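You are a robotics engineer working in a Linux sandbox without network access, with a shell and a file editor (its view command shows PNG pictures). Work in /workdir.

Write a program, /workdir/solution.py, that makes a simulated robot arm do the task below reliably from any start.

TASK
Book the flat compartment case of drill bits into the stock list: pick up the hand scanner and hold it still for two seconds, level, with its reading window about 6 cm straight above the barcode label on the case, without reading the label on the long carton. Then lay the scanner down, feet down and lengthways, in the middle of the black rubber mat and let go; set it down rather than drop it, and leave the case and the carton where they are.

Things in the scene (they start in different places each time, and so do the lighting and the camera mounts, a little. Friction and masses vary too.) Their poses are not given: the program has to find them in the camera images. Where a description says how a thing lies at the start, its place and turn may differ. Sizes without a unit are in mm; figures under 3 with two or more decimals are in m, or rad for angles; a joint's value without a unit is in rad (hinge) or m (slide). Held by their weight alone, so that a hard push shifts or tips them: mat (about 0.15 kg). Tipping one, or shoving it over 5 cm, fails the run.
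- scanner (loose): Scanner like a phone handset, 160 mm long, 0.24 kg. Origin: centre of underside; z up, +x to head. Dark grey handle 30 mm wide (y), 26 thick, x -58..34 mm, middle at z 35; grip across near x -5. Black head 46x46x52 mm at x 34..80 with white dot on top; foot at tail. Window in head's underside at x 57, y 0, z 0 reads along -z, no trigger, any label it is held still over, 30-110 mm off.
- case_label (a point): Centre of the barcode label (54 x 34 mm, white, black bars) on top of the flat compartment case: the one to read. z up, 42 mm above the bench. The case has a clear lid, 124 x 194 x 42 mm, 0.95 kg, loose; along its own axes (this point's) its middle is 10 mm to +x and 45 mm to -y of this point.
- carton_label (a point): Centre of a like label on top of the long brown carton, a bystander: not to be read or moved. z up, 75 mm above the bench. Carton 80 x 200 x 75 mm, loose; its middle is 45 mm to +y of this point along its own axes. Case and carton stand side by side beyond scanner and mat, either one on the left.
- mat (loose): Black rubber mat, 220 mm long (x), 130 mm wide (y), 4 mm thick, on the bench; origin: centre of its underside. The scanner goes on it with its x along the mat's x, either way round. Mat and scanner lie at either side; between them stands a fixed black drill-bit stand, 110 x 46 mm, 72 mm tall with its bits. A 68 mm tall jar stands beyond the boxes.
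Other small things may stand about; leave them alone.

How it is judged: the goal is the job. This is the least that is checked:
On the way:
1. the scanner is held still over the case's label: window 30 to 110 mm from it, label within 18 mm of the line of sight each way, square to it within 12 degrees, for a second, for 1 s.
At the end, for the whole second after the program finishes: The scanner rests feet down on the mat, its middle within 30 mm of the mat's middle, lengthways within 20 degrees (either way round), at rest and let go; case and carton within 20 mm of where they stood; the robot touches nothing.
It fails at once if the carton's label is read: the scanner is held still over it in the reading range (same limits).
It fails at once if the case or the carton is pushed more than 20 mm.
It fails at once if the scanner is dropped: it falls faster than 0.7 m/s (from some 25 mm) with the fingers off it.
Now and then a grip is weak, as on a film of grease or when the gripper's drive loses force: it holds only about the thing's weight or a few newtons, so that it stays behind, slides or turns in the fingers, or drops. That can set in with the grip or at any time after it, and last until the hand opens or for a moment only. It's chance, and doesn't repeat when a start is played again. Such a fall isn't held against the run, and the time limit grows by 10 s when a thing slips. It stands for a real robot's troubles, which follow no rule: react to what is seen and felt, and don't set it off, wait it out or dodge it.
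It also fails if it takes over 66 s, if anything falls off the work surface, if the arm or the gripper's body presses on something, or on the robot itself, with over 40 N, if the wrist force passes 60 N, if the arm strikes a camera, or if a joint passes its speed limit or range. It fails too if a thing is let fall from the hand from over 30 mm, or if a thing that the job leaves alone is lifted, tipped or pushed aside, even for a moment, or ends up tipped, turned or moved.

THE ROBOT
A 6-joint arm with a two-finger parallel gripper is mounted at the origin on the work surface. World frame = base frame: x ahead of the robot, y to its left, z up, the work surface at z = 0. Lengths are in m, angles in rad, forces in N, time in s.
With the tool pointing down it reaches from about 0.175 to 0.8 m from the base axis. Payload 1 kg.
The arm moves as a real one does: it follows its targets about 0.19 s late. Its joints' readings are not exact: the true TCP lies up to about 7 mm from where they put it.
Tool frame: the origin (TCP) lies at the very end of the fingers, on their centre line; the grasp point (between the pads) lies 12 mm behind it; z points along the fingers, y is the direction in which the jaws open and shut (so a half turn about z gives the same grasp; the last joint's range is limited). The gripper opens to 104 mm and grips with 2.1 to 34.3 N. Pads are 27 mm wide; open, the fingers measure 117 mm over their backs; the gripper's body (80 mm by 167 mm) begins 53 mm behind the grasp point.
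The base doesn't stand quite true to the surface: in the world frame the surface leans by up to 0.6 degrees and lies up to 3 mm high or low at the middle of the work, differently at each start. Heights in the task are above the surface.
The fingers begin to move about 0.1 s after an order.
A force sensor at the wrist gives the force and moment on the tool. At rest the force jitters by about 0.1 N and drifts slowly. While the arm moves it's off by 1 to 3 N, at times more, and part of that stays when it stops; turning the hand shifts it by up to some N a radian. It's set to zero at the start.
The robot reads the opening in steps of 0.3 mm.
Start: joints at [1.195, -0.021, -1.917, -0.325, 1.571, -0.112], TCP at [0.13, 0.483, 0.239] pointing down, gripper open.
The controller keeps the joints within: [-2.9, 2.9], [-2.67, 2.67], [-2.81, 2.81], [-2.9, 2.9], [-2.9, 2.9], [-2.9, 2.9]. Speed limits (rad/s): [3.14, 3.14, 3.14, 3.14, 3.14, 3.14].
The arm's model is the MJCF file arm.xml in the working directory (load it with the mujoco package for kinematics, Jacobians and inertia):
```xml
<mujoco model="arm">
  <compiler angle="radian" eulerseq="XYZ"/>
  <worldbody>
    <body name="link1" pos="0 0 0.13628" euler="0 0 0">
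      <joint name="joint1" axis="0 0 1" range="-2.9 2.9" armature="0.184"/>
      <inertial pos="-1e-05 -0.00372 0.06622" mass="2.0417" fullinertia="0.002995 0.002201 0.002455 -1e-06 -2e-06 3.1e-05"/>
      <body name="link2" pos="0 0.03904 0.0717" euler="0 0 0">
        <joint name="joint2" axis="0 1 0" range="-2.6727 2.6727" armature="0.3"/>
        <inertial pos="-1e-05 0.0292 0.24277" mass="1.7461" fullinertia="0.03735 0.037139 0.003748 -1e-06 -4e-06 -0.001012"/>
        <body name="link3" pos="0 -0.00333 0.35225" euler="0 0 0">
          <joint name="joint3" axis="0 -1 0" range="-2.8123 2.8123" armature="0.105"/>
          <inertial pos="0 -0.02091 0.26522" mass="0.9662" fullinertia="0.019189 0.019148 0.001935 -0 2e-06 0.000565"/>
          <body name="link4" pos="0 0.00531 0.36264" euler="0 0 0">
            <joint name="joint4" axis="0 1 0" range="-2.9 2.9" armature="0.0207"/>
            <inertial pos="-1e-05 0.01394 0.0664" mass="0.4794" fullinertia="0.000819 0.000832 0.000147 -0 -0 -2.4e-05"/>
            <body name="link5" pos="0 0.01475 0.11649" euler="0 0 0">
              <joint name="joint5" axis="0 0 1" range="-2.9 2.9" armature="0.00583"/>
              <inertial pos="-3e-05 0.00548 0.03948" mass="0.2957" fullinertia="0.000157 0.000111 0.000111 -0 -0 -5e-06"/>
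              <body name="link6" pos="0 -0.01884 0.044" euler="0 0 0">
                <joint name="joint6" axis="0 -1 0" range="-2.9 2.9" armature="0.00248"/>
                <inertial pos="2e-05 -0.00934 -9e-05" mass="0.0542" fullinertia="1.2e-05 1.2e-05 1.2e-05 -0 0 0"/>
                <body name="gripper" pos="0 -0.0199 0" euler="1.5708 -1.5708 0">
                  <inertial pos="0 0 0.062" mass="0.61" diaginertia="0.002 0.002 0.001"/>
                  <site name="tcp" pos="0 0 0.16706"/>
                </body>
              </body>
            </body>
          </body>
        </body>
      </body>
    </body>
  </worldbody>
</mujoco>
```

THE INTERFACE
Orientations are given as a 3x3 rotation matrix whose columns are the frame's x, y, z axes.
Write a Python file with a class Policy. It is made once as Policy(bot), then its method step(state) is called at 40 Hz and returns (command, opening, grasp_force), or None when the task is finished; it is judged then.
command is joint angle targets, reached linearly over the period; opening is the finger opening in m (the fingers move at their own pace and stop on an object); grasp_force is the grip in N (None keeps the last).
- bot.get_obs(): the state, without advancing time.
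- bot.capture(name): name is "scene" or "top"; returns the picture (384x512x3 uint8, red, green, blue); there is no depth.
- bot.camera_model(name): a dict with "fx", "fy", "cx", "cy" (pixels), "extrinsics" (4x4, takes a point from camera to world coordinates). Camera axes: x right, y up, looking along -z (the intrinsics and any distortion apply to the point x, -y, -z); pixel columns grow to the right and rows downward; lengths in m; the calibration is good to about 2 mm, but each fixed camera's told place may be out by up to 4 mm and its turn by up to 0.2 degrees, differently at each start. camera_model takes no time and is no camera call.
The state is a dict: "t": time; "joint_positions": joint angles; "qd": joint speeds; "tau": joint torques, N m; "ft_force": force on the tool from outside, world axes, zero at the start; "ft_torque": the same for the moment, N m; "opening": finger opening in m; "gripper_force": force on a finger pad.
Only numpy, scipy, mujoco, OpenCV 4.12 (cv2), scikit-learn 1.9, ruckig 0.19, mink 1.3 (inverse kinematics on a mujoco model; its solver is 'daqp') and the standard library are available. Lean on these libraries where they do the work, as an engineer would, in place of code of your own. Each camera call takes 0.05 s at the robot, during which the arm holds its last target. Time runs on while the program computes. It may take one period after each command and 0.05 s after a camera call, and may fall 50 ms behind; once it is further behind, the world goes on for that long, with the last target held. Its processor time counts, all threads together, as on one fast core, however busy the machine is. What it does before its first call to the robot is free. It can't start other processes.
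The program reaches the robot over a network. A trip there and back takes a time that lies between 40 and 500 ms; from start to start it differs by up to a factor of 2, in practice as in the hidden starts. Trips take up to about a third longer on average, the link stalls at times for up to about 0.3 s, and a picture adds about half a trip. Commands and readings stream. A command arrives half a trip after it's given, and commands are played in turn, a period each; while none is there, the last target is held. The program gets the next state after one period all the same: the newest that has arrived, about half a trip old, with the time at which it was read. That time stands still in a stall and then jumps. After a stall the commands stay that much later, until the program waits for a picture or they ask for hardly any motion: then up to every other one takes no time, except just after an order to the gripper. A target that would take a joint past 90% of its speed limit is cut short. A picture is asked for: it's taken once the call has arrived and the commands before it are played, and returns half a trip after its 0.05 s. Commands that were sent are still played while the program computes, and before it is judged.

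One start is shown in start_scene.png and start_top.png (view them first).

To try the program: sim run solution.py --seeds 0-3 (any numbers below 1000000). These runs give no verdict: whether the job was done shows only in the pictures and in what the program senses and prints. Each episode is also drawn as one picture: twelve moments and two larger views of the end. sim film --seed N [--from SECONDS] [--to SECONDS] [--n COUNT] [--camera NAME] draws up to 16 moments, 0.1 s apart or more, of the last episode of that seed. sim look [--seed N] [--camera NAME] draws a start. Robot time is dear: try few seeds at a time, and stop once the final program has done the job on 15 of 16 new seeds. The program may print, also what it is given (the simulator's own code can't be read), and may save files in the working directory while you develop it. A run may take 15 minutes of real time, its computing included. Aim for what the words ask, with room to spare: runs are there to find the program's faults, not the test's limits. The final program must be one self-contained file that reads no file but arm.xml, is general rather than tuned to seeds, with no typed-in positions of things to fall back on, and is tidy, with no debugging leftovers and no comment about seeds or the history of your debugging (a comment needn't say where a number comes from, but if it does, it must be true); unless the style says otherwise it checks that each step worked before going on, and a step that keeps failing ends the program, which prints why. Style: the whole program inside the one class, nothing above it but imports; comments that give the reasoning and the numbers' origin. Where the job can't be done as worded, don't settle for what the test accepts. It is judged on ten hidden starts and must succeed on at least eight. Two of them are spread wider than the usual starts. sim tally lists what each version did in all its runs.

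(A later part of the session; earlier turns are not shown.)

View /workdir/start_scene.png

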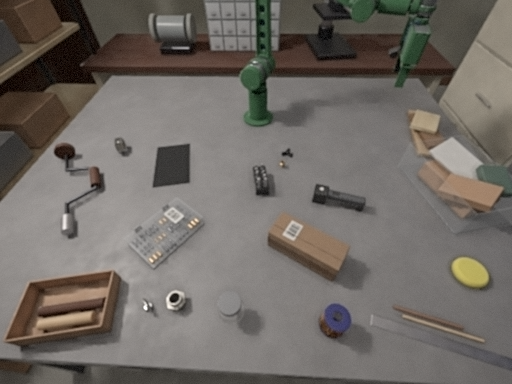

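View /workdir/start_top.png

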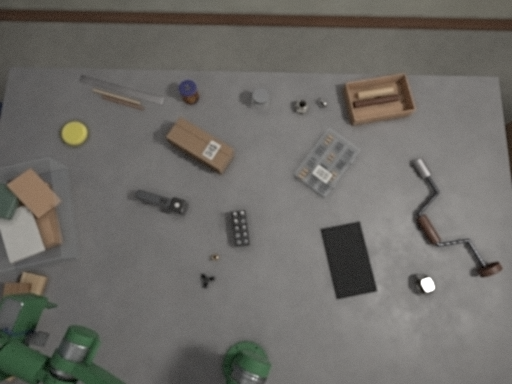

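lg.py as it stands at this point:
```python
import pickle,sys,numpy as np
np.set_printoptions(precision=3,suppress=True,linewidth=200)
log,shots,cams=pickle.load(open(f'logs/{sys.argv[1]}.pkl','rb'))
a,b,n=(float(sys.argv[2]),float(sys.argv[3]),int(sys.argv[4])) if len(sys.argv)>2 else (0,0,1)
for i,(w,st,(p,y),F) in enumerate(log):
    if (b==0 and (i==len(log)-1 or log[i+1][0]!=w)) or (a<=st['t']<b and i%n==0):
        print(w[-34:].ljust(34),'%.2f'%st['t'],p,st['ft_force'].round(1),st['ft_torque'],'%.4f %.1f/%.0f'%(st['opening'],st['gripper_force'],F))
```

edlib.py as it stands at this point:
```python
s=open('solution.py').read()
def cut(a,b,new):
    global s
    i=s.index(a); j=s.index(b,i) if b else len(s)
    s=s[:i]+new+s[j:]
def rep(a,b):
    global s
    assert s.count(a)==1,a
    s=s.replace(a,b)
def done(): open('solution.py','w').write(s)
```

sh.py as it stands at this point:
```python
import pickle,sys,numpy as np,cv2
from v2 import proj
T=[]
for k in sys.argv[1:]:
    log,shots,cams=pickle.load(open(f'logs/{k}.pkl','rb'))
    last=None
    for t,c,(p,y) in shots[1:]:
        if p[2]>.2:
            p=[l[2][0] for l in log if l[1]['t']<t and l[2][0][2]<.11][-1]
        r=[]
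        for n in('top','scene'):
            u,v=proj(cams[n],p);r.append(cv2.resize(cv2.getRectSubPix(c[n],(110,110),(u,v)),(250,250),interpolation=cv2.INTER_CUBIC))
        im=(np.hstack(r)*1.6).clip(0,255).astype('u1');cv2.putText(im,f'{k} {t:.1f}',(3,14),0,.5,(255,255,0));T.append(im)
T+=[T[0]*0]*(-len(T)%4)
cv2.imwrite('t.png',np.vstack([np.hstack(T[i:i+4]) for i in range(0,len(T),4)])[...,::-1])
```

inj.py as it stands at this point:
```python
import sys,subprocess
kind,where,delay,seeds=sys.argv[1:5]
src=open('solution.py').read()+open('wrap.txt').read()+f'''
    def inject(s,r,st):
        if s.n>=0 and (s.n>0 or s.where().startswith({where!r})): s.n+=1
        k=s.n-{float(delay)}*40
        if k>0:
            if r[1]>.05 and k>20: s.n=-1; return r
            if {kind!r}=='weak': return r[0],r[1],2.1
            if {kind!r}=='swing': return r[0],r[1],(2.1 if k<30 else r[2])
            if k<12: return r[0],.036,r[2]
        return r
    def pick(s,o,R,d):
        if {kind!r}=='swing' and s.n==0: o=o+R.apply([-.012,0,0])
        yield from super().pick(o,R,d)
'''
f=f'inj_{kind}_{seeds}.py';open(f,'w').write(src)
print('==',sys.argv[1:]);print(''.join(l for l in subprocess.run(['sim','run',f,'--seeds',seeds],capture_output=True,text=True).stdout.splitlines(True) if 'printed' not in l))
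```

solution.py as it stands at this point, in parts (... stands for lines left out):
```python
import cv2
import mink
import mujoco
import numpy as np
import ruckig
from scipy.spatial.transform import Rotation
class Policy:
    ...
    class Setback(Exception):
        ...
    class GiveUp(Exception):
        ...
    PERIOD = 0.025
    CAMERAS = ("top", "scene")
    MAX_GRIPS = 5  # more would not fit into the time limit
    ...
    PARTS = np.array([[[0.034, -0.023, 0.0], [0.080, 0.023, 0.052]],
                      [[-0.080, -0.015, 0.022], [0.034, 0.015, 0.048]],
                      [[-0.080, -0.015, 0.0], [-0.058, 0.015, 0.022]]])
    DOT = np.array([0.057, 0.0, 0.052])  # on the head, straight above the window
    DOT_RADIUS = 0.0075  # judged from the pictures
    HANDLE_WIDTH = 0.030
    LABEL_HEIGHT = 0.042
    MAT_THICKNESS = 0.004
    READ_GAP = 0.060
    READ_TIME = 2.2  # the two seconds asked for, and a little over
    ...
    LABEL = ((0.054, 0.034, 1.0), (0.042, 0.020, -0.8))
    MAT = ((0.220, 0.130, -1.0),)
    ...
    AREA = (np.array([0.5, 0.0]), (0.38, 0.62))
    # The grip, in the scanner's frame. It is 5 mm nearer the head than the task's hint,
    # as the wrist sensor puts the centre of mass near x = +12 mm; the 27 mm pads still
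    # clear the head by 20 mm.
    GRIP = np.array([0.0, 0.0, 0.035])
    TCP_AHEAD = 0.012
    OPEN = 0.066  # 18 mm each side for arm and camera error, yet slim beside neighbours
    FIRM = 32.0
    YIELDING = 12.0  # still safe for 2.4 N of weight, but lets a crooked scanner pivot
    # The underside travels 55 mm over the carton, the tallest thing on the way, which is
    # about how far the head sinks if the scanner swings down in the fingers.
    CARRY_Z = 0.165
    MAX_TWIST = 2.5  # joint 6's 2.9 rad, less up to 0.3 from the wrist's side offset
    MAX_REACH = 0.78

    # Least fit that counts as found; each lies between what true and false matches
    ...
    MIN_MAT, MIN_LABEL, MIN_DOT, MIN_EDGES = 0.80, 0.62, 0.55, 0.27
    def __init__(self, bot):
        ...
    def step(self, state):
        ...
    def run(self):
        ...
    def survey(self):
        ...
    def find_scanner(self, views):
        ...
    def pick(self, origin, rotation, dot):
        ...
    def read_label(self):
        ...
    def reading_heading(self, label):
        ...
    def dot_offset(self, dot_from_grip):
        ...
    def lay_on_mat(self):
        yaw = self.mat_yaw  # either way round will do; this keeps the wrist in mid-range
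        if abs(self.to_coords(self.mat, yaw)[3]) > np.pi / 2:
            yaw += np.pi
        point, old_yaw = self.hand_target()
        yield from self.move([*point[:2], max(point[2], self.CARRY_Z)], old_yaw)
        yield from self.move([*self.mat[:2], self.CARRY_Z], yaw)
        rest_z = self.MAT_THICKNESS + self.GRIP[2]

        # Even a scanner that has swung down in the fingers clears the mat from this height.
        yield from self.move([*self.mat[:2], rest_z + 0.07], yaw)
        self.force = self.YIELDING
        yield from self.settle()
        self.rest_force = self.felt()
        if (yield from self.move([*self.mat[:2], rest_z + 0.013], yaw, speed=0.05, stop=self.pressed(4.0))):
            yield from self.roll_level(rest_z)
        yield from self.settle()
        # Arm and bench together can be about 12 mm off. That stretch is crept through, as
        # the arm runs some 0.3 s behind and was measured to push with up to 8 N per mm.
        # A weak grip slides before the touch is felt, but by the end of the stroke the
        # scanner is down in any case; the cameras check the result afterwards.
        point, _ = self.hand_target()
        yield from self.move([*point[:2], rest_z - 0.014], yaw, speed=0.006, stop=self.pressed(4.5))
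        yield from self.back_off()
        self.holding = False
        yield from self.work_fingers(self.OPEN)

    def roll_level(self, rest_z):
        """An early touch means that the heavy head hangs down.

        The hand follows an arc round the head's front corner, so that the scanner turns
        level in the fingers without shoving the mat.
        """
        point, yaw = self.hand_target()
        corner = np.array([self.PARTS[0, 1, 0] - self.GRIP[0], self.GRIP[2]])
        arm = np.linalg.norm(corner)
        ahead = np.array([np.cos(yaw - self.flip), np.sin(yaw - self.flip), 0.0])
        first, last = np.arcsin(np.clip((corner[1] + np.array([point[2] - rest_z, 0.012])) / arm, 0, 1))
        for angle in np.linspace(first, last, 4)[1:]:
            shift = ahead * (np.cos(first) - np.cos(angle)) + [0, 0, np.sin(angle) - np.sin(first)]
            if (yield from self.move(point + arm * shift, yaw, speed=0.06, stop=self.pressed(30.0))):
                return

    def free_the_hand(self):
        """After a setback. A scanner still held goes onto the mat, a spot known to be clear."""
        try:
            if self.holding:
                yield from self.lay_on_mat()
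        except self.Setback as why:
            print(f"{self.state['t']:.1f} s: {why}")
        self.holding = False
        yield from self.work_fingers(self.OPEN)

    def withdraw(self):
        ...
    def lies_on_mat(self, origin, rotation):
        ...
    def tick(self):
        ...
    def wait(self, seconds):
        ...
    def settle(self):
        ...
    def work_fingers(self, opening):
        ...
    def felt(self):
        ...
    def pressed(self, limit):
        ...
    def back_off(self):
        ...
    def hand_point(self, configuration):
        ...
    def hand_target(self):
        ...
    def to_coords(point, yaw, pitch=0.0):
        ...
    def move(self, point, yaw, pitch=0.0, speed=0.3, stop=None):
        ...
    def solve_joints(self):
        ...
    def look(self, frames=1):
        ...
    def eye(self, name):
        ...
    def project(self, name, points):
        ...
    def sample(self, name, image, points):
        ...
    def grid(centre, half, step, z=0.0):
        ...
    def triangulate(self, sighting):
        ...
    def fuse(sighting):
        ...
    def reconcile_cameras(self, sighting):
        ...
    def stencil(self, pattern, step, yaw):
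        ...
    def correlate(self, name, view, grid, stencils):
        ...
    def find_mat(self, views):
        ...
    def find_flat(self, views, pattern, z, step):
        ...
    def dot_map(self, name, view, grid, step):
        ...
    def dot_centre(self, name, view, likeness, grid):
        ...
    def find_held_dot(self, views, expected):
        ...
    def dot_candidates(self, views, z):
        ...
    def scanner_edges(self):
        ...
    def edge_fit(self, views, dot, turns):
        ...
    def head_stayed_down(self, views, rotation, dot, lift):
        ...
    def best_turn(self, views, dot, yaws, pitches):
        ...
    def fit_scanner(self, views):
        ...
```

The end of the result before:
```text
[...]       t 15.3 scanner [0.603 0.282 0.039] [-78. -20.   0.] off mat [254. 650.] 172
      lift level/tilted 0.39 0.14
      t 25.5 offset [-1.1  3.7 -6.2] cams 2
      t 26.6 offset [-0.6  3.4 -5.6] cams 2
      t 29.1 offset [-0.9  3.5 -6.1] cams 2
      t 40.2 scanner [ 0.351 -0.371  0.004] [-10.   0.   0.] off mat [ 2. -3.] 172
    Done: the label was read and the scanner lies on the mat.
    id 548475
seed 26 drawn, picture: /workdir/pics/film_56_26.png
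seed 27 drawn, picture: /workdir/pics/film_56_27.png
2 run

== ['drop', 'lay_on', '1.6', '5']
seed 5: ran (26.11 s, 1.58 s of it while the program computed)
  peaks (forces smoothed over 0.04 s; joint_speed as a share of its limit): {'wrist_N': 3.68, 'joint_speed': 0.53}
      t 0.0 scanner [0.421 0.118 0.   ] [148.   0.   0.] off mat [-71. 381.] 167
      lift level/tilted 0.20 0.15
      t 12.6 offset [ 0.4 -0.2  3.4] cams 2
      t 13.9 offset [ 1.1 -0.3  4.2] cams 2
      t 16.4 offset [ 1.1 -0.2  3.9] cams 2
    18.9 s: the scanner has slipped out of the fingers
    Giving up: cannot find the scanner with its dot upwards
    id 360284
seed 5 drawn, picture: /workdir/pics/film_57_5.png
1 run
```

```bash
cd /workdir; python - <<'E'
import pickle,cv2,numpy as np
R=[]
for k,i in(('552163',-1),('360284',-1),('548475',4),('635283',5),('645543',5)):
    log,shots,cams=pickle.load(open(f'logs/{k}.pkl','rb'))
    c=shots[i][1];R.append(np.hstack([cv2.resize(c[n][60:330,70:450],None,fx=1.5,fy=1.5,interpolation=cv2.INTER_CUBIC) for n in c]))
cv2.imwrite('t.png',(np.vstack(R)[...,::-1]*1.3).clip(0,255).astype('u1'))
E
python lg.py 645543 | sed -n 14,32p; sim film --seed 24 --from 17 --to 23 --n 12
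```

View /workdir/t.png

```text
lay_on_mat/move                    17.85 [0.267 0.323 0.109] [-0.1  0.5 -2.5] [-0.021 -0.011 -0.003] 0.0298 32.0/32
lay_on_mat/settle                  18.35 [0.267 0.323 0.109] [ 0.   0.2 -2.2] [-0.028 -0.011 -0.005] 0.0300 12.0/12
lay_on_mat/move                    18.70 [0.267 0.323 0.095] [-1.8 -1.2  1.8] [-0.263  0.245 -0.002] 0.0300 12.0/12
lay_on_mat/roll_level/move         19.65 [0.216 0.316 0.078] [-2.7 -8.7 27.1] [-2.133 -0.179 -0.126] 0.0306 12.2/12
lay_on_mat/settle                  21.15 [0.216 0.316 0.078] [-8.2 -3.3 14.6] [-0.867  1.189 -0.198] 0.0311 12.0/12
lay_on_mat/move                    21.18 [0.216 0.316 0.078] [-8.2 -3.6 14.6] [-0.868  1.187 -0.189] 0.0311 12.0/12
lay_on_mat/back_off/move           21.45 [0.216 0.316 0.082] [-7.  -2.6 13. ] [-0.719  1.027 -0.154] 0.0311 11.9/12
lay_on_mat/back_off/wait           21.66 [0.216 0.316 0.082] [-0.8  0.9  0.7] [0.04  0.021 0.003] 0.0303 11.8/12
lay_on_mat/work_fingers            22.29 [0.216 0.316 0.082] [-0.2  0.2  0. ] [-0.019 -0.009  0.001] 0.0661 0.0/12
withdraw/move                      24.05 [0.129 0.482 0.249] [-1.2  2.1 -0. ] [ 0.063  0.071 -0.008] 0.0661 0.0/12
withdraw/settle                    24.52 [0.129 0.482 0.249] [-0.1  0.   0.1] [ 0.005 -0.007 -0.002] 0.0661 0.0/12
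pick/pick/move                     26.62 [0.17  0.313 0.124] [-0.1  0.3 -1.3] [-0.042 -0.005 -0.005] 0.0661 0.0/32
pick/pick/settle                   27.15 [0.17  0.313 0.124] [ 0.3 -0.2  0.2] [-0.019 -0.006 -0.002] 0.0661 0.0/32
pick/pick/move                     29.07 [0.17  0.313 0.039] [-0.1  0.4 -0.1] [-0.022 -0.01  -0.002] 0.0661 0.0/32
pick/pick/settle                   29.50 [0.17  0.313 0.039] [-0.   0.1 -0. ] [-0.015 -0.007  0.001] 0.0661 0.0/32
pick/pick/work_fingers             30.02 [0.17  0.313 0.039] [-0.5 -0.4  0.4] [-0.111 -0.015 -0.016] 0.0298 32.0/32
pick/pick/move                     30.48 [0.17  0.313 0.059] [-0.1  0.1 -1. ] [-0.014  0.041  0.   ] 0.0300 12.6/32
pick/pick/settle                   30.98 [0.17  0.313 0.059] [-0.4 -0.2 -0.8] [-0.065  0.034 -0.   ] 0.0298 12.6/32
pick/pick/move                     32.16 [0.17  0.313 0.039] [ 0.7 -1.7  1.5] [-0.359 -0.05  -0.082] 0.0300 12.6/32
picture: /workdir/pics/part_0_24.png
```

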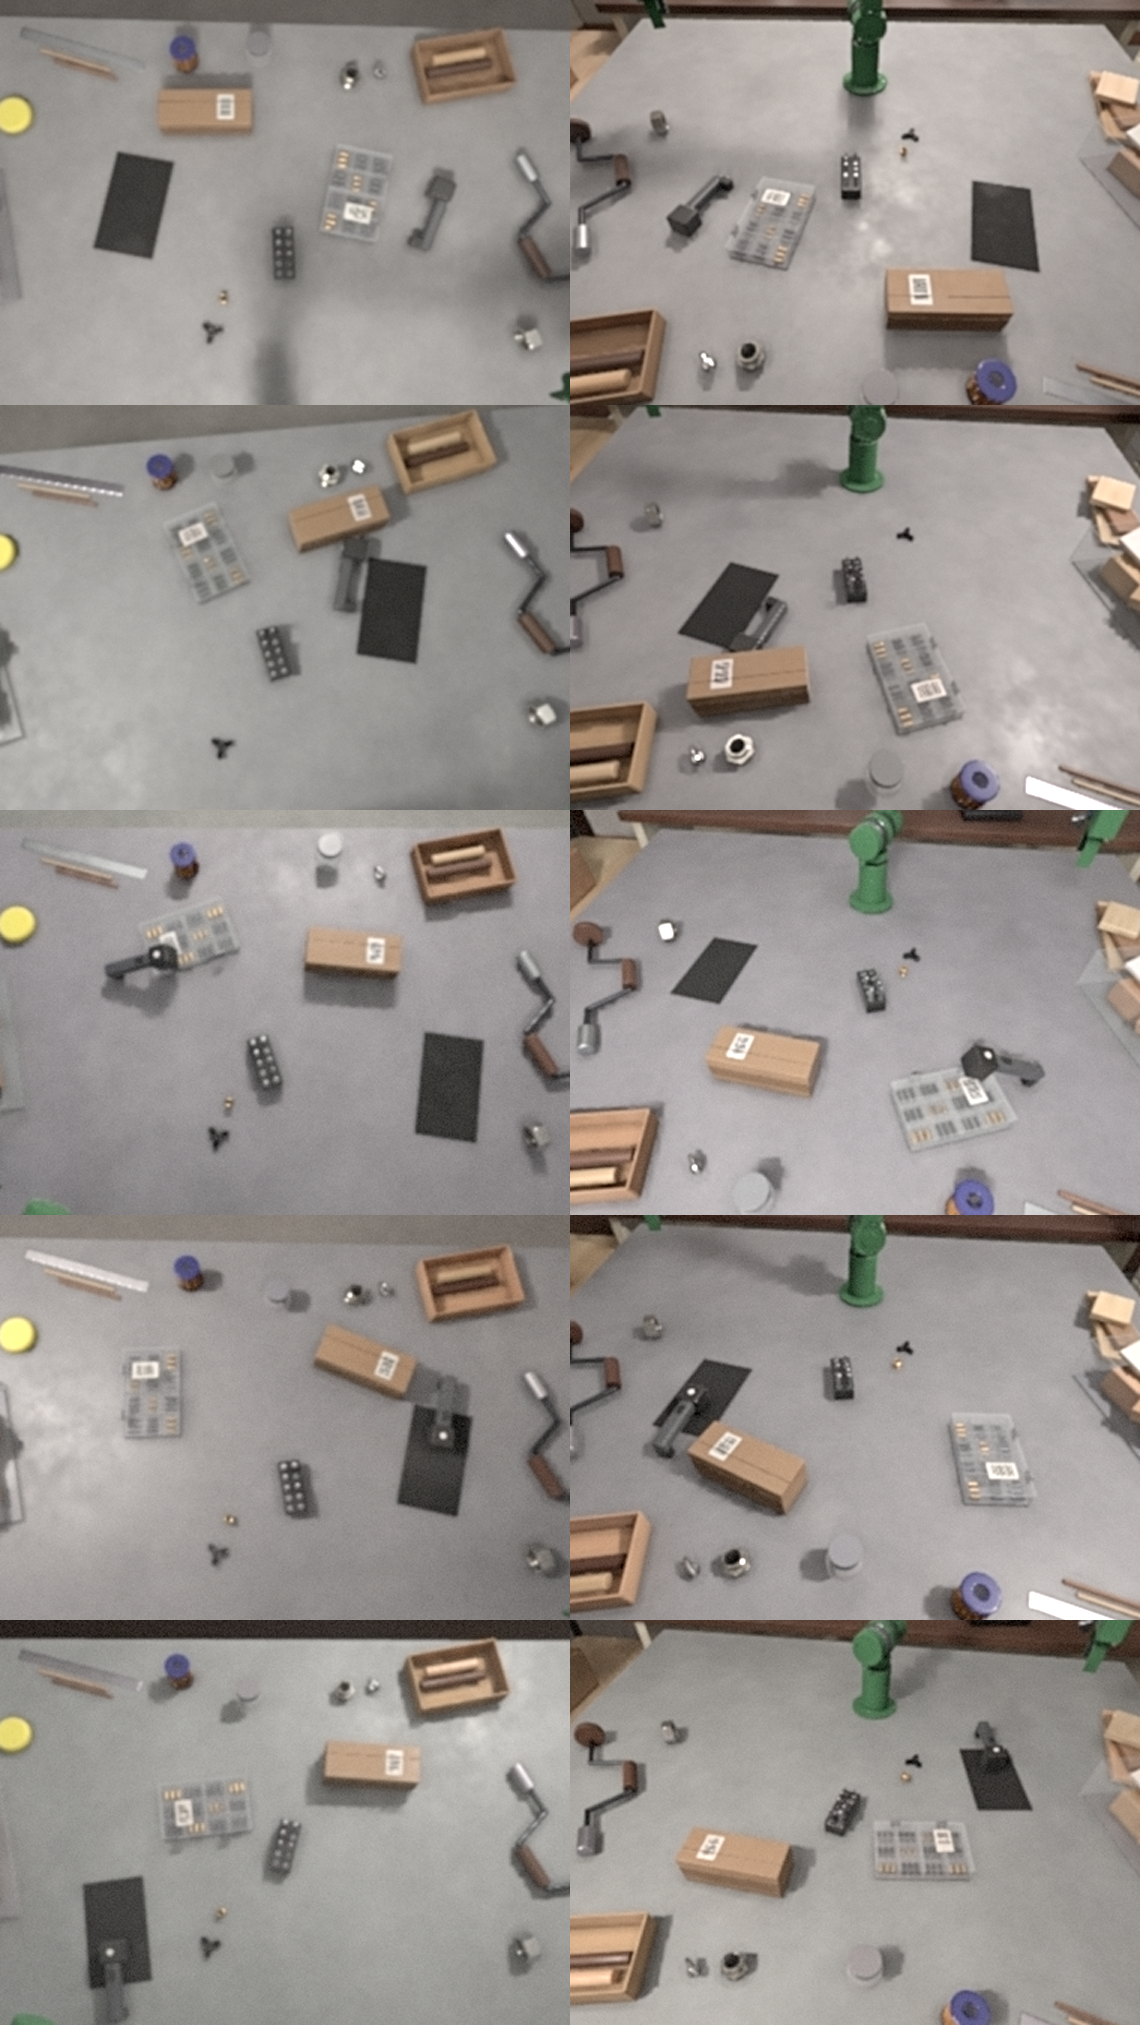

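```bash
cd /workdir; sim film --seed 25 --from 18 --to 22.5 --n 12; python lg.py 645543 18.4 20.2 3; python lg.py 635283 17.5 23 5
```

View /workdir/pics/part_0_24.png

```text
picture: /workdir/pics/part_1_25.png
lay_on_mat/move                    18.42 [0.267 0.323 0.108] [-0.2  0.  -2.2] [-0.019 -0.005 -0.004] 0.0300 12.0/12
lay_on_mat/move                    18.50 [0.267 0.323 0.105] [-0.2  0.1 -2.3] [-0.033 -0.012 -0.009] 0.0300 12.0/12
lay_on_mat/move                    18.57 [0.267 0.323 0.102] [-0.1  0.2 -2.1] [-0.025 -0.008 -0.006] 0.0300 12.0/12
lay_on_mat/move                    18.65 [0.267 0.323 0.098] [ 0.1 -0.  -2.2] [-0.024 -0.011  0.007] 0.0300 12.0/12
lay_on_mat/roll_level/move         18.73 [0.267 0.323 0.095] [-2.3 -2.1  5. ] [-0.617  0.411 -0.009] 0.0300 12.0/12
lay_on_mat/roll_level/move         18.80 [0.266 0.323 0.095] [-1.8 -3.3 12.5] [-0.846  0.402 -0.007] 0.0300 12.0/12
lay_on_mat/roll_level/move         18.87 [0.26  0.322 0.094] [-1.2 -3.4 16.3] [-0.997  0.304 -0.014] 0.0300 12.1/12
lay_on_mat/roll_level/move         18.95 [0.254 0.322 0.093] [-1.9 -5.3 21.1] [-1.458  0.532 -0.048] 0.0303 12.1/12
lay_on_mat/roll_level/move         19.02 [0.248 0.321 0.092] [-1.6 -6.1 23. ] [-1.569  0.42  -0.056] 0.0303 12.2/12
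lay_on_mat/roll_level/move         19.10 [0.242 0.32  0.092] [ 0.1 -5.7 20.6] [-1.431 -0.231 -0.031] 0.0303 12.2/12
lay_on_mat/roll_level/move         19.18 [0.239 0.32  0.091] [ 2.3 -5.3 18.3] [-1.334 -0.74   0.02 ] 0.0303 12.1/12
lay_on_mat/roll_level/move         19.25 [0.239 0.32  0.091] [ 1.1 -5.8 19. ] [-1.393 -0.696 -0.001] 0.0303 12.2/12
lay_on_mat/roll_level/move         19.32 [0.238 0.319 0.09 ] [ 2.  -5.4 18.8] [-1.277 -0.943 -0.007] 0.0303 12.1/12
lay_on_mat/roll_level/move         19.40 [0.235 0.319 0.088] [ 0.3 -5.  19.5] [-1.358 -0.796 -0.049] 0.0303 12.2/12
lay_on_mat/roll_level/move         19.48 [0.229 0.318 0.085] [-0.1 -5.7 20. ] [-1.398 -0.702 -0.057] 0.0303 12.1/12
lay_on_mat/roll_level/move         19.55 [0.223 0.318 0.082] [-0.4 -6.2 20.8] [-1.589 -0.65  -0.084] 0.0303 12.1/12
lay_on_mat/roll_level/move         19.63 [0.217 0.317 0.079] [-2.4 -8.3 26. ] [-2.02  -0.287 -0.13 ] 0.0306 12.2/12
lay_on_mat/settle                  19.70 [0.216 0.316 0.078] [-3.7 -9.5 29.8] [-2.309  0.004 -0.183] 0.0306 12.3/12
lay_on_mat/settle                  19.77 [0.216 0.316 0.078] [ -6.5 -10.6  34.3] [-2.566  0.41  -0.232] 0.0311 12.4/12
lay_on_mat/settle                  19.85 [0.216 0.316 0.078] [ -9.4 -12.   35.7] [-2.625  0.923 -0.247] 0.0314 12.4/12
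lay_on_mat/settle                  19.93 [0.216 0.316 0.078] [-5.1 -3.3 22. ] [-1.074  0.772 -0.154] 0.0317 11.9/12
lay_on_mat/settle                  19.99 [0.216 0.316 0.078] [-9.9 -3.5 15.8] [-0.926  1.463 -0.167] 0.0311 11.9/12
lay_on_mat/settle                  20.07 [0.216 0.316 0.078] [-8.  -2.7 14.3] [-0.755  1.225 -0.167] 0.0311 11.9/12
lay_on_mat/settle                  20.14 [0.216 0.316 0.078] [-8.3 -3.5 15.2] [-0.871  1.204 -0.177] 0.0311 12.0/12
lay_on_mat/move                    17.56 [ 0.442 -0.329  0.109] [ 0.2  0.4 -1.9] [ 0.002  0.019 -0.009] 0.0300 12.0/12
lay_on_mat/move                    17.68 [ 0.442 -0.329  0.105] [ 0.1  0.4 -2.3] [-0.006  0.013  0.001] 0.0300 12.0/12
lay_on_mat/move                    17.81 [ 0.442 -0.329  0.099] [ 0.2  0.3 -2. ] [-0.006  0.011 -0.01 ] 0.0300 12.0/12
lay_on_mat/move                    17.93 [ 0.442 -0.329  0.093] [ 0.4  0.  -1.7] [-0.003  0.013 -0.005] 0.0300 12.0/12
lay_on_mat/roll_level/move         18.05 [ 0.444 -0.329  0.091] [-3.7  3.4 11.1] [0.776 0.622 0.065] 0.0300 12.0/12
lay_on_mat/roll_level/move         18.18 [ 0.451 -0.331  0.09 ] [-5.1  6.1 20.4] [1.369 0.786 0.12 ] 0.0303 12.1/12
lay_on_mat/roll_level/move         18.31 [ 0.459 -0.332  0.089] [-4.1  6.5 21.1] [1.495 0.634 0.122] 0.0306 12.1/12
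lay_on_mat/roll_level/move         18.43 [ 0.467 -0.334  0.087] [-3.5  6.7 22.1] [1.472 0.471 0.117] 0.0306 12.1/12
lay_on_mat/roll_level/move         18.55 [ 0.47  -0.335  0.087] [-1.7  6.6 21.5] [1.419 0.305 0.078] 0.0306 12.1/12
lay_on_mat/roll_level/move         18.68 [ 0.472 -0.335  0.086] [-0.7  5.7 20.3] [1.324 0.135 0.074] 0.0303 12.1/12
lay_on_mat/roll_level/move         18.81 [ 0.479 -0.336  0.082] [-0.3  5.2 20.1] [1.278 0.064 0.069] 0.0303 12.1/12
lay_on_mat/roll_level/move         18.93 [ 0.487 -0.338  0.077] [ 0.4  5.2 19.9] [ 1.302 -0.025  0.042] 0.0303 12.1/12
lay_on_mat/roll_level/move         19.06 [ 0.494 -0.339  0.073] [ 1.8  5.3 19.3] [ 1.297 -0.248  0.051] 0.0303 12.1/12
lay_on_mat/roll_level/move         19.18 [ 0.495 -0.34   0.073] [ 4.   4.7 19.7] [ 1.13  -0.616  0.016] 0.0303 12.1/12
lay_on_mat/roll_level/move         19.31 [ 0.499 -0.34   0.069] [ 5.4  3.1 17.6] [ 0.95  -0.91   0.004] 0.0303 12.1/12
lay_on_mat/roll_level/move         19.43 [ 0.505 -0.342  0.062] [ 5.9  3.6 17.9] [ 0.905 -0.999 -0.019] 0.0300 12.1/12
lay_on_mat/roll_level/move         19.55 [ 0.512 -0.343  0.054] [ 6.8  3.6 18.3] [ 0.821 -1.264 -0.029] 0.0300 12.1/12
lay_on_mat/roll_level/move         19.68 [ 0.515 -0.343  0.051] [ 9.8  2.5 17.5] [ 0.649 -1.672 -0.043] 0.0300 12.1/12
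lay_on_mat/settle                  19.81 [ 0.515 -0.343  0.051] [10.6  1.  15. ] [ 0.397 -1.929 -0.084] 0.0300 12.1/12
lay_on_mat/settle                  19.93 [ 0.515 -0.343  0.051] [11.1  0.6 15.2] [ 0.288 -1.967 -0.103] 0.0300 12.0/12
lay_on_mat/settle                  20.06 [ 0.515 -0.343  0.051] [11.4  0.6 14.6] [ 0.271 -1.972 -0.117] 0.0300 12.0/12
lay_on_mat/settle                  20.18 [ 0.515 -0.343  0.051] [11.2  0.6 14.9] [ 0.314 -1.967 -0.119] 0.0300 12.0/12
lay_on_mat/settle                  20.31 [ 0.515 -0.343  0.051] [11.3  0.6 15. ] [ 0.312 -1.943 -0.108] 0.0300 12.0/12
lay_on_mat/settle                  20.43 [ 0.515 -0.343  0.051] [11.   0.6 14.8] [ 0.301 -1.941 -0.119] 0.0300 12.0/12
lay_on_mat/settle                  20.55 [ 0.515 -0.343  0.051] [11.1  0.7 14.7] [ 0.305 -1.937 -0.123] 0.0300 12.0/12
lay_on_mat/settle                  20.68 [ 0.515 -0.343  0.051] [11.1  0.7 14.9] [ 0.309 -1.939 -0.121] 0.0300 12.0/12
lay_on_mat/settle                  20.81 [ 0.515 -0.343  0.051] [11.1  0.6 14.8] [ 0.308 -1.942 -0.122] 0.0300 12.0/12
lay_on_mat/settle                  20.93 [ 0.515 -0.343  0.051] [11.2  0.6 14.9] [ 0.298 -1.932 -0.118] 0.0300 12.0/12
lay_on_mat/settle                  21.06 [ 0.515 -0.343  0.051] [11.2  0.7 14.7] [ 0.303 -1.932 -0.107] 0.0300 12.0/12
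lay_on_mat/settle                  21.12 [ 0.515 -0.343  0.051] [11.1  0.7 14.7] [ 0.299 -1.943 -0.12 ] 0.0300 12.0/12
lay_on_mat/back_off/move           21.12 [ 0.515 -0.343  0.052] [11.1  0.7 14.7] [ 0.299 -1.943 -0.12 ] 0.0300 12.0/12
lay_on_mat/back_off/move           21.43 [ 0.515 -0.343  0.057] [11.2  0.6 14.8] [ 0.304 -1.936 -0.116] 0.0300 12.0/12
lay_on_mat/back_off/move           21.56 [ 0.515 -0.343  0.064] [11.1  0.8 14.8] [ 0.317 -1.947 -0.112] 0.0300 12.0/12
lay_on_mat/back_off/move           21.68 [ 0.515 -0.343  0.069] [ 6.4 -0.4  9.3] [ 0.233 -0.97  -0.118] 0.0300 12.0/12
lay_on_mat/back_off/wait           21.81 [ 0.515 -0.343  0.07 ] [ 3.2 -0.3  3.2] [-0.143 -0.39  -0.019] 0.0300 12.0/12
lay_on_mat/back_off/wait           21.93 [ 0.515 -0.343  0.07 ] [ 0.2  0.5 -1.6] [-0.021 -0.053 -0.016] 0.0300 12.0/12
lay_on_mat/work_fingers            22.06 [ 0.515 -0.343  0.07 ] [ 0.6  0.1 -1.8] [-0.013 -0.052 -0.019] 0.0300 12.0/12
lay_on_mat/work_fingers            22.18 [ 0.515 -0.343  0.07 ] [0.5 0.6 0.1] [-0.009 -0.015 -0.019] 0.0333 0.0/12
lay_on_mat/work_fingers            22.31 [ 0.515 -0.343  0.07 ] [0.4 0.3 0. ] [-0.004 -0.011 -0.015] 0.0601 0.0/12
lay_on_mat/work_fingers            22.43 [ 0.515 -0.343  0.07 ] [ 0.2  0.5 -0.1] [-0.005 -0.009 -0.012] 0.0655 0.0/12
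lay_on_mat/work_fingers            22.56 [ 0.515 -0.343  0.07 ] [0.4 0.5 0.1] [-0.006 -0.006 -0.024] 0.0661 0.0/12
withdraw/move                      22.68 [ 0.515 -0.343  0.07 ] [ 0.6  0.5 -0. ] [-0.014 -0.021 -0.029] 0.0661 0.0/12
withdraw/move                      22.81 [ 0.515 -0.343  0.08 ] [ 0.3  0.7 -0. ] [-0.007 -0.015 -0.025] 0.0661 0.0/12
withdraw/move                      22.93 [ 0.515 -0.343  0.103] [ 0.2  0.1 -0.6] [-0.016 -0.011 -0.02 ] 0.0661 0.0/12
```

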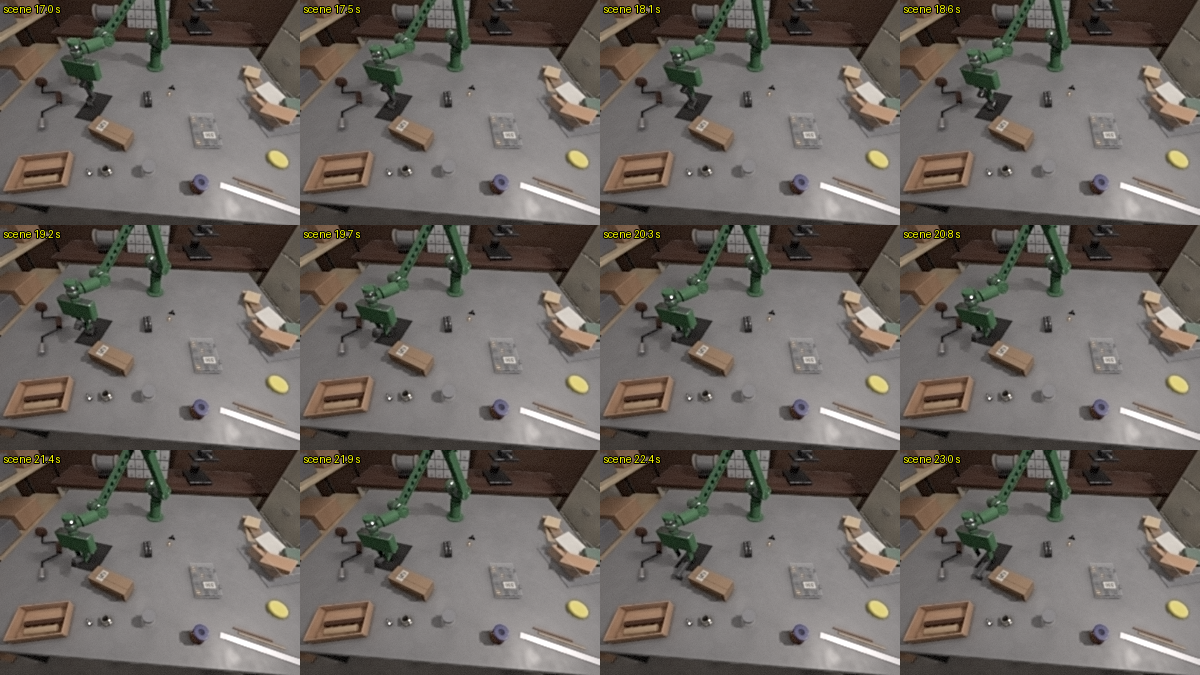

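```bash
cd /workdir; python - <<'E'
from edlib import *
cut("    def roll_level","    def free_the_hand",'''    def roll_level(self, end_z):
        """An early touch means that the heavy head hangs down; this turns it level again.

        The hand follows an arc round the head's front corner, down to end_z, so that the
        scanner pivots in the fingers. The arc is drawn out by a fifth: dragging the corner
        helps the turn, whereas pushing it would jam it on the rubber.
        """
        yield from self.back_off()
        self.force = self.PIVOTING
        point, yaw = self.hand_target()
        drop = point[2] - end_z
        if drop < 0.003:
            return
        arm = np.hypot(self.PARTS[0, 1, 0] - self.GRIP[0], self.GRIP[2])
        height = end_z - self.MAT_THICKNESS
        angles = np.linspace(*np.arcsin(np.minimum(np.array([height + drop, height]) / arm, 0.99)), 5)
        to_go = 1.2 * arm * (np.cos(angles[-1]) - np.cos(angles))
        heights = np.interp(np.sin(angles), np.sin(angles[[-1, 0]]), [end_z, point[2]])
        ahead = np.array([np.cos(yaw - self.flip), np.sin(yaw - self.flip)])
        # Starting as far ahead as the arc runs back makes it end in the mat's middle.
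        yield from self.move(point + [0, 0, 0.008], yaw)
        yield from self.move([*(point[:2] + to_go[0] * ahead), point[2] + 0.008], yaw)
        for distance, z in zip(to_go, heights):
            if (yield from self.move([*(point[:2] + distance * ahead), z], yaw, speed=0.06, stop=self.pressed(25.0))):
                return

''')
rep("self.roll_level(rest_z)","self.roll_level(rest_z + 0.010)")
rep("yaw, speed=0.05, stop=self.pressed(4.0)","yaw, speed=0.04, stop=self.pressed(4.0)")
rep("    YIELDING = 12.0  # still safe for 2.4 N of weight, but lets a crooked scanner pivot\n","""    YIELDING = 12.0  # for setting down: the pads slide at a little over 20 N, capping the push
    PIVOTING = 7.0  # still carries the 2.4 N of weight, but lets a crooked scanner turn
""")
done()
s=open('inj.py').read()
s=s.replace("if {kind!r}=='swing' and s.n==0: o=o+R.apply([-.012,0,0])","if s.n==0: o=o+R.apply([{-float(sys.argv[5]) if len(sys.argv)>5 else 0},0,0])")
open('inj.py','w').write(s)
E
python inj.py swing lay_on 0.8 25 .012;python inj.py swing read_label 0.3 24 .006; python inj.py weak read_label 0.3 7 .006; python lg.py 645543 | grep -E "lay_on" | head -14;python lg.py 635283 | grep -E "lay_on" | head -14;python lg.py 935857 | grep -E "lay_on" | head -14
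```

```text
== ['swing', 'lay_on', '0.8', '25', '.012']
seed 25: ran (40.62 s, 2.44 s of it while the program computed)
  peaks (forces smoothed over 0.04 s; joint_speed as a share of its limit): {'wrist_N': 42.83, 'joint_speed': 0.51}
      t 0.0 scanner [ 0.357 -0.372 -0.   ] [-118.    0.    0.] off mat [  90. -696.] 8
      lift level/tilted 0.10 0.14
    8.8 s: the scanner has slipped out of the fingers
      t 12.1 scanner [ 0.373 -0.38  -0.   ] [-118.    0.    0.] off mat [ 106. -703.] 8
      lift level/tilted 0.25 0.18
      t 23.0 offset [ 3.7 -9.2  4.1] cams 2
      t 24.3 offset [ 3.7 -8.   4. ] cams 2
      t 26.7 offset [ 4.  -8.7  4. ] cams 2
      t 38.4 scanner [0.253 0.326 0.004] [6. 0. 0.] off mat [-13.   2.] 8
    Done: the label was read and the scanner lies on the mat.
    id 645543
seed 25 drawn, picture: /workdir/pics/film_58_25.png
1 run

== ['swing', 'read_label', '0.3', '24', '.006']
seed 24: ran (53.47 s, 2.17 s of it while the program computed)
  peaks (forces smoothed over 0.04 s; joint_speed as a share of its limit): {'wrist_N': 15.15, 'joint_speed': 0.51}
      t 0.0 scanner [0.392 0.358 0.   ] [-138.    0.    0.] off mat [-50. 687.] 168
      lift level/tilted 0.43 0.17
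    10.1 s: the scanner has moved in the fingers
      t 24.9 scanner [ 0.431 -0.321  0.004] [170.   0.   0.] off mat [-11.   8.] 168
      lift level/tilted 0.07 0.10
      t 35.2 offset [-1.7  5.4 -6.3] cams 2
      t 36.3 offset [-1.7  5.4 -5.9] cams 2
      t 38.8 offset [-2.4  6.6 -6.7] cams 2
      t 51.2 scanner [ 0.443 -0.326  0.004] [168.   0.   0.] off mat [1. 3.] 168
    Done: the label was read and the scanner lies on the mat.
    id 635283
seed 24 drawn, picture: /workdir/pics/film_59_24.png
1 run

== ['weak', 'read_label', '0.3', '7', '.006']
seed 7: ran (30.02 s, 1.45 s of it while the program computed)
  peaks (forces smoothed over 0.04 s; joint_speed as a share of its limit): {'wrist_N': 4.33, 'joint_speed': 0.53}
      t 0.0 scanner [0.382 0.234 0.   ] [-22.   0.   0.] off mat [  6. 563.] 9
      lift level/tilted 0.44 0.30
      t 9.9 offset [-7.5 -7.9  0. ] cams 1
      t 11.1 offset [-6.9 -8.2  0. ] cams 1
      t 13.5 offset [-7.1 -8.3  0. ] cams 1
      t 27.8 scanner [ 0.382 -0.328  0.004] [8. 0. 0.] off mat [8. 2.] 8
    Done: the label was read and the scanner lies on the mat.
    id 935857
seed 7 drawn, picture: /workdir/pics/film_60_7.png
1 run

lay_on_mat/move                    29.25 [0.267 0.323 0.109] [ 0.4  0.2 -3.1] [-0.02  -0.017 -0.002] 0.0298 32.0/32
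lay_on_mat/settle                  29.75 [0.267 0.323 0.109] [-0.4 -0.1 -2. ] [-0.015 -0.019 -0.005] 0.0300 12.0/12
lay_on_mat/move                    30.02 [0.267 0.323 0.101] [-0.9 -0.7 -0.5] [-0.181  0.115 -0.009] 0.0300 12.0/12
lay_on_mat/roll_level/move         33.08 [0.286 0.326 0.076] [-4.  -5.8 20.6] [-1.313  0.44  -0.089] 0.0306 7.1/7
lay_on_mat/settle                  34.58 [0.286 0.326 0.076] [-13.  -12.6  39.1] [-2.721  1.646 -0.318] 0.0355 7.5/7
lay_on_mat/move                    34.60 [0.286 0.326 0.076] [-13.  -12.4  39.1] [-2.698  1.645 -0.313] 0.0355 7.5/7
lay_on_mat/back_off/move           35.12 [0.286 0.326 0.094] [ 0.2  0.3 -2.1] [ 0.034 -0.062  0.001] 0.0303 6.9/7
lay_on_mat/back_off/wait           35.33 [0.286 0.326 0.094] [-0.4  0.  -2.5] [-0.005  0.014 -0.002] 0.0300 6.9/7
lay_on_mat/work_fingers            35.98 [0.286 0.326 0.094] [-0.2 -0.   0. ] [-0.021 -0.014  0.007] 0.0661 0.0/7
free_the_hand/lay_on_mat/move      13.11 [ 0.442 -0.329  0.109] [-0.8 -0.  -1.8] [-0.019 -0.    -0.003] 0.0298 32.0/32
free_the_hand/lay_on_mat/settle    13.58 [ 0.442 -0.329  0.109] [-0.1  0.2 -2.2] [-0.016 -0.017 -0.   ] 0.0300 12.0/12
free_the_hand/lay_on_mat/move      14.30 [ 0.442 -0.329  0.083] [ 0.4  0.9 -1.9] [-0.011 -0.018 -0.027] 0.0300 12.0/12
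he_hand/lay_on_mat/roll_level/move 18.13 [ 0.442 -0.329  0.049] [-1.4  1.3 -0.4] [ 0.098  0.256 -0.011] 0.0300 7.0/7
free_the_hand/lay_on_mat/settle    18.55 [ 0.442 -0.329  0.049] [-0.5  0.8 -0.7] [ 0.088  0.237 -0.008] 0.0300 7.0/7
free_the_hand/lay_on_mat/move      20.82 [ 0.442 -0.329  0.036] [2.1 0.3 0.9] [ 0.124 -0.209 -0.077] 0.0300 7.0/7
_the_hand/lay_on_mat/back_off/move 21.03 [ 0.442 -0.329  0.037] [-2.7  3.5  7.4] [ 0.779  0.489 -0.07 ] 0.0300 7.0/7
_the_hand/lay_on_mat/back_off/wait 21.12 [ 0.442 -0.329  0.037] [-2.8  3.5  7.4] [ 0.782  0.498 -0.072] 0.0300 7.0/7
e_the_hand/lay_on_mat/work_fingers 22.01 [ 0.442 -0.329  0.037] [ 0.5  0.7 -0.2] [ 0.015 -0.024 -0.017] 0.0661 0.0/7
lay_on_mat/move                    42.20 [ 0.441 -0.329  0.109] [-0.4  1.7 -1.7] [-0.022 -0.013 -0.015] 0.0298 32.0/32
lay_on_mat/settle                  42.74 [ 0.441 -0.329  0.109] [ 0.3  0.3 -1.8] [-0.012 -0.03  -0.017] 0.0300 12.0/12
lay_on_mat/move                    44.33 [ 0.442 -0.329  0.052] [ 0.5  0.7 -1.9] [-0.008 -0.041 -0.022] 0.0300 12.0/12
lay_on_mat/settle                  44.80 [ 0.442 -0.329  0.052] [ 0.2  0.7 -1.8] [-0.002 -0.031 -0.021] 0.0300 12.0/12
lay_on_mat/move                    47.40 [ 0.442 -0.329  0.037] [0.6 1.1 2.3] [ 0.287  0.068 -0.042] 0.0300 12.0/12
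lay_on_mat/move                    16.83 [ 0.376 -0.329  0.109] [-0.1  0.3 -2.1] [-0.006  0.027 -0.004] 0.0300 2.1/32
lay_on_mat/settle                  17.34 [ 0.376 -0.329  0.109] [-0.  -0.2 -1.8] [-0.018  0.013  0.002] 0.0300 2.1/12
lay_on_mat/move                    18.52 [ 0.376 -0.329  0.065] [-1.7  0.2  2.1] [0.128 0.319 0.033] 0.0303 2.1/12
lay_on_mat/roll_level/move         21.48 [ 0.375 -0.329  0.049] [ 0.   0.3 -1. ] [ 0.041 -0.099  0.005] 0.0300 2.1/7
lay_on_mat/settle                  21.88 [ 0.375 -0.329  0.049] [ 0.6 -0.1 -1.5] [ 0.015 -0.1   -0.009] 0.0300 2.1/7
lay_on_mat/move                    24.17 [ 0.375 -0.329  0.036] [-1.8 -0.9  1.9] [ 0.003  0.269 -0.006] 0.0300 2.1/7
lay_on_mat/back_off/move           24.39 [ 0.375 -0.329  0.038] [-1.4  0.4  4. ] [0.142 0.219 0.008] 0.0303 2.1/7
lay_on_mat/back_off/wait           24.59 [ 0.375 -0.329  0.038] [ 1.4 -2.   2.2] [-0.349 -0.282 -0.007] 0.0303 2.1/7
lay_on_mat/work_fingers            25.22 [ 0.375 -0.329  0.038] [-0.1 -0.6 -0. ] [-0.013 -0.013  0.001] 0.0661 0.0/7
```

```bash
cd /workdir; cat > tm.py <<'E'
from solution import *
import pickle,glob,time,sys
np.set_printoptions(precision=2,suppress=True,linewidth=200)
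p=Policy(None)
def lk(V,e):
    g=p.grid(e,(.04,.04),.001,e[2]);return np.array([p.dot_map(n,V[n],g,.001)[20:-20,20:-20].max() for n in p.CAMERAS])
rest=[]
for f in sorted(glob.glob('logs/*.pkl')):
    log,shots,p.cameras=pickle.load(open(f,'rb'));o=[]
    V={n:shots[0][1][n].astype('f4') for n in p.CAMERAS};d=next(p.dot_candidates(V,.052))[1];rest.append(lk(V,p.fuse(d)))
    for i,(t,c,(pt,y)) in enumerate(shots):
        if .11<pt[2]<.2:
            V={n:c[n].astype('f4') for n in c}
            es=[pt+Rotation.from_euler('z',y+fl).apply(p.DOT-p.GRIP) for fl in(0,np.pi)];e=max(es,key=lambda e:lk(V,e).sum())
            d=p.find_held_dot(V,e);m=0
            if len(d)==2:
                q=p.triangulate(d);r=d['top']-p.eye('top');m=2*np.linalg.norm(np.cross(q-d['top'],r))/np.linalg.norm(r)
            o.append(f'{lk(V,e)}{m*1000:.0f}')
    print(f[5:11],*o[:5])
print(np.sort(np.array(rest),0)[:5])
E
python tm.py; python lg.py 635283 28.5 32 6
```

```text
014573 [0.88 0.74]3 [0.85 0.74]3 [0.85 0.73]3 [0.87 0.75]3 [0.88 0.77]4
073006 [0.9  0.91]1 [0.91 0.95]1 [0.89 0.95]0
138546 [0.95 0.87]1 [0.95 0.88]1
194720 [0.92 0.7 ]1 [0.93 0.72]0 [0.93 0.72]1
302239 [0.92 0.92]2 [0.9  0.91]2 [0.88 0.91]2
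339428 [0.88 0.83]1 [0.85 0.85]1 [0.85 0.85]1
360284 [0.81 0.81]1 [0.79 0.87]1 [0.79 0.86]1
370128 [0.9  0.96]1 [0.91 0.96]1 [0.91 0.96]1
416101 [0.94 0.9 ]2 [0.93 0.89]2 [0.93 0.89]2
441291 [0.91 0.86]0 [0.91 0.87]0 [0.92 0.86]0 [0.92 0.88]1 [0.91 0.88]0
510457 [0.84 0.7 ]4 [0.84 0.7 ]3
548475 [0.82 0.95]5 [0.82 0.95]5 [0.82 0.96]5 [0.79 0.95]5 [0.81 0.96]5
552163 [0.75 0.61]1 [0.74 0.59]1
562102 [0.62 0.76]2 [0.59 0.81]1 [0.58 0.78]1
635283 [ 0.14 -0.  ]0 [0.75 0.79]1 [0.69 0.76]1 [0.73 0.77]1
645543 [0.91 0.9 ]1 [0.9  0.91]1 [0.92 0.91]1
692650 [0.8  0.67]0 [0.81 0.71]0 [0.8  0.71]0
754955 [0.84 0.96]2 [0.84 0.97]1 [0.82 0.97]1 [0.81 0.97]1
766079 [0.94 0.84]2 [0.94 0.84]2
826639 [0.92 0.93]0 [0.93 0.93]0 [0.93 0.93]0
910351 [0.97 0.92]1 [0.97 0.92]1 [0.97 0.91]1
929611 [0.8  0.89]0 [0.77 0.89]0 [0.78 0.89]0
935231 [0.88 0.95]0 [0.88 0.96]0
935857 [ 0.77 -0.  ]0 [ 0.82 -0.  ]0 [ 0.82 -0.  ]0
[[0.81 0.71]
 [0.81 0.79]
 [0.9  0.79]
 [0.92 0.8 ]
 [0.92 0.8 ]]
pick/pick/move                     28.50 [ 0.431 -0.321  0.067] [-0.1  0.4 -0.2] [-0.005  0.006 -0.029] 0.0661 0.0/32
pick/pick/move                     28.65 [ 0.431 -0.321  0.062] [ 0.6  0.6 -0.2] [-0.009 -0.019 -0.015] 0.0661 0.0/32
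pick/pick/move                     28.79 [ 0.431 -0.321  0.058] [ 0.1  0.6 -0.1] [-0.013 -0.016 -0.004] 0.0661 0.0/32
pick/pick/move                     28.95 [ 0.431 -0.321  0.053] [0.3 0.2 0.1] [-0.007 -0.01  -0.01 ] 0.0661 0.0/32
pick/pick/move                     29.09 [ 0.431 -0.321  0.049] [-0.   0.5  0.2] [-0.014 -0.005 -0.016] 0.0661 0.0/32
pick/pick/move                     29.25 [ 0.431 -0.321  0.044] [-0.2  0.4 -0.2] [-0.016 -0.004 -0.015] 0.0661 0.0/32
pick/pick/move                     29.40 [ 0.431 -0.321  0.04 ] [ 0.3  0.3 -0.2] [-0.006 -0.015 -0.018] 0.0661 0.0/32
pick/pick/settle                   29.55 [ 0.431 -0.321  0.039] [ 0.5  0.9 -0.4] [-0.009 -0.015 -0.015] 0.0661 0.0/32
pick/pick/settle                   29.70 [ 0.431 -0.321  0.039] [-0.1  0.6 -0.5] [-0.016 -0.008 -0.015] 0.0661 0.0/32
pick/pick/settle                   29.85 [ 0.431 -0.321  0.039] [ 0.2  0.4 -0.4] [-0.009 -0.003 -0.018] 0.0661 0.0/32
pick/pick/settle                   30.00 [ 0.431 -0.321  0.039] [ 0.4  0.6 -0.2] [-0.016 -0.019 -0.023] 0.0661 0.0/32
pick/pick/work_fingers             30.15 [ 0.431 -0.321  0.039] [ 0.3  0.7 -0.1] [-0.013 -0.018 -0.013] 0.0661 0.0/32
pick/pick/work_fingers             30.30 [ 0.431 -0.321  0.039] [ 0.2  0.5 -0.2] [-0.011 -0.014 -0.016] 0.0502 0.0/32
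pick/pick/work_fingers             30.45 [ 0.431 -0.321  0.039] [ 0.2 -0.   3.4] [ 0.019  0.042 -0.019] 0.0300 31.8/32
pick/pick/move                     30.60 [ 0.431 -0.321  0.04 ] [ 1.4 -0.5  1.4] [-0.183 -0.224 -0.016] 0.0298 32.0/32
pick/pick/move                     30.75 [ 0.431 -0.321  0.049] [ 1.5 -1.   1.6] [-0.246 -0.266 -0.011] 0.0298 32.0/32
pick/pick/move                     30.89 [ 0.431 -0.321  0.058] [ 0.2  0.4 -2.8] [ 0.01  -0.01  -0.008] 0.0298 32.0/32
pick/pick/settle                   31.05 [ 0.431 -0.321  0.059] [ 0.9 -0.1 -1.7] [-0.012 -0.01  -0.01 ] 0.0298 32.0/32
pick/pick/settle                   31.20 [ 0.431 -0.321  0.059] [ 0.3  0.7 -1.8] [-0.031 -0.019 -0.013] 0.0298 32.0/32
pick/pick/settle                   31.35 [ 0.431 -0.321  0.059] [ 0.3  0.5 -2.1] [-0.007 -0.048 -0.014] 0.0298 32.0/32
pick/pick/move                     31.50 [ 0.431 -0.321  0.059] [ 0.1  0.4 -2.1] [-0.022 -0.041 -0.017] 0.0298 32.0/32
pick/pick/move                     31.92 [ 0.431 -0.321  0.066] [ 0.3  0.4 -2.2] [-0.01  -0.031 -0.01 ] 0.0298 32.0/32
```

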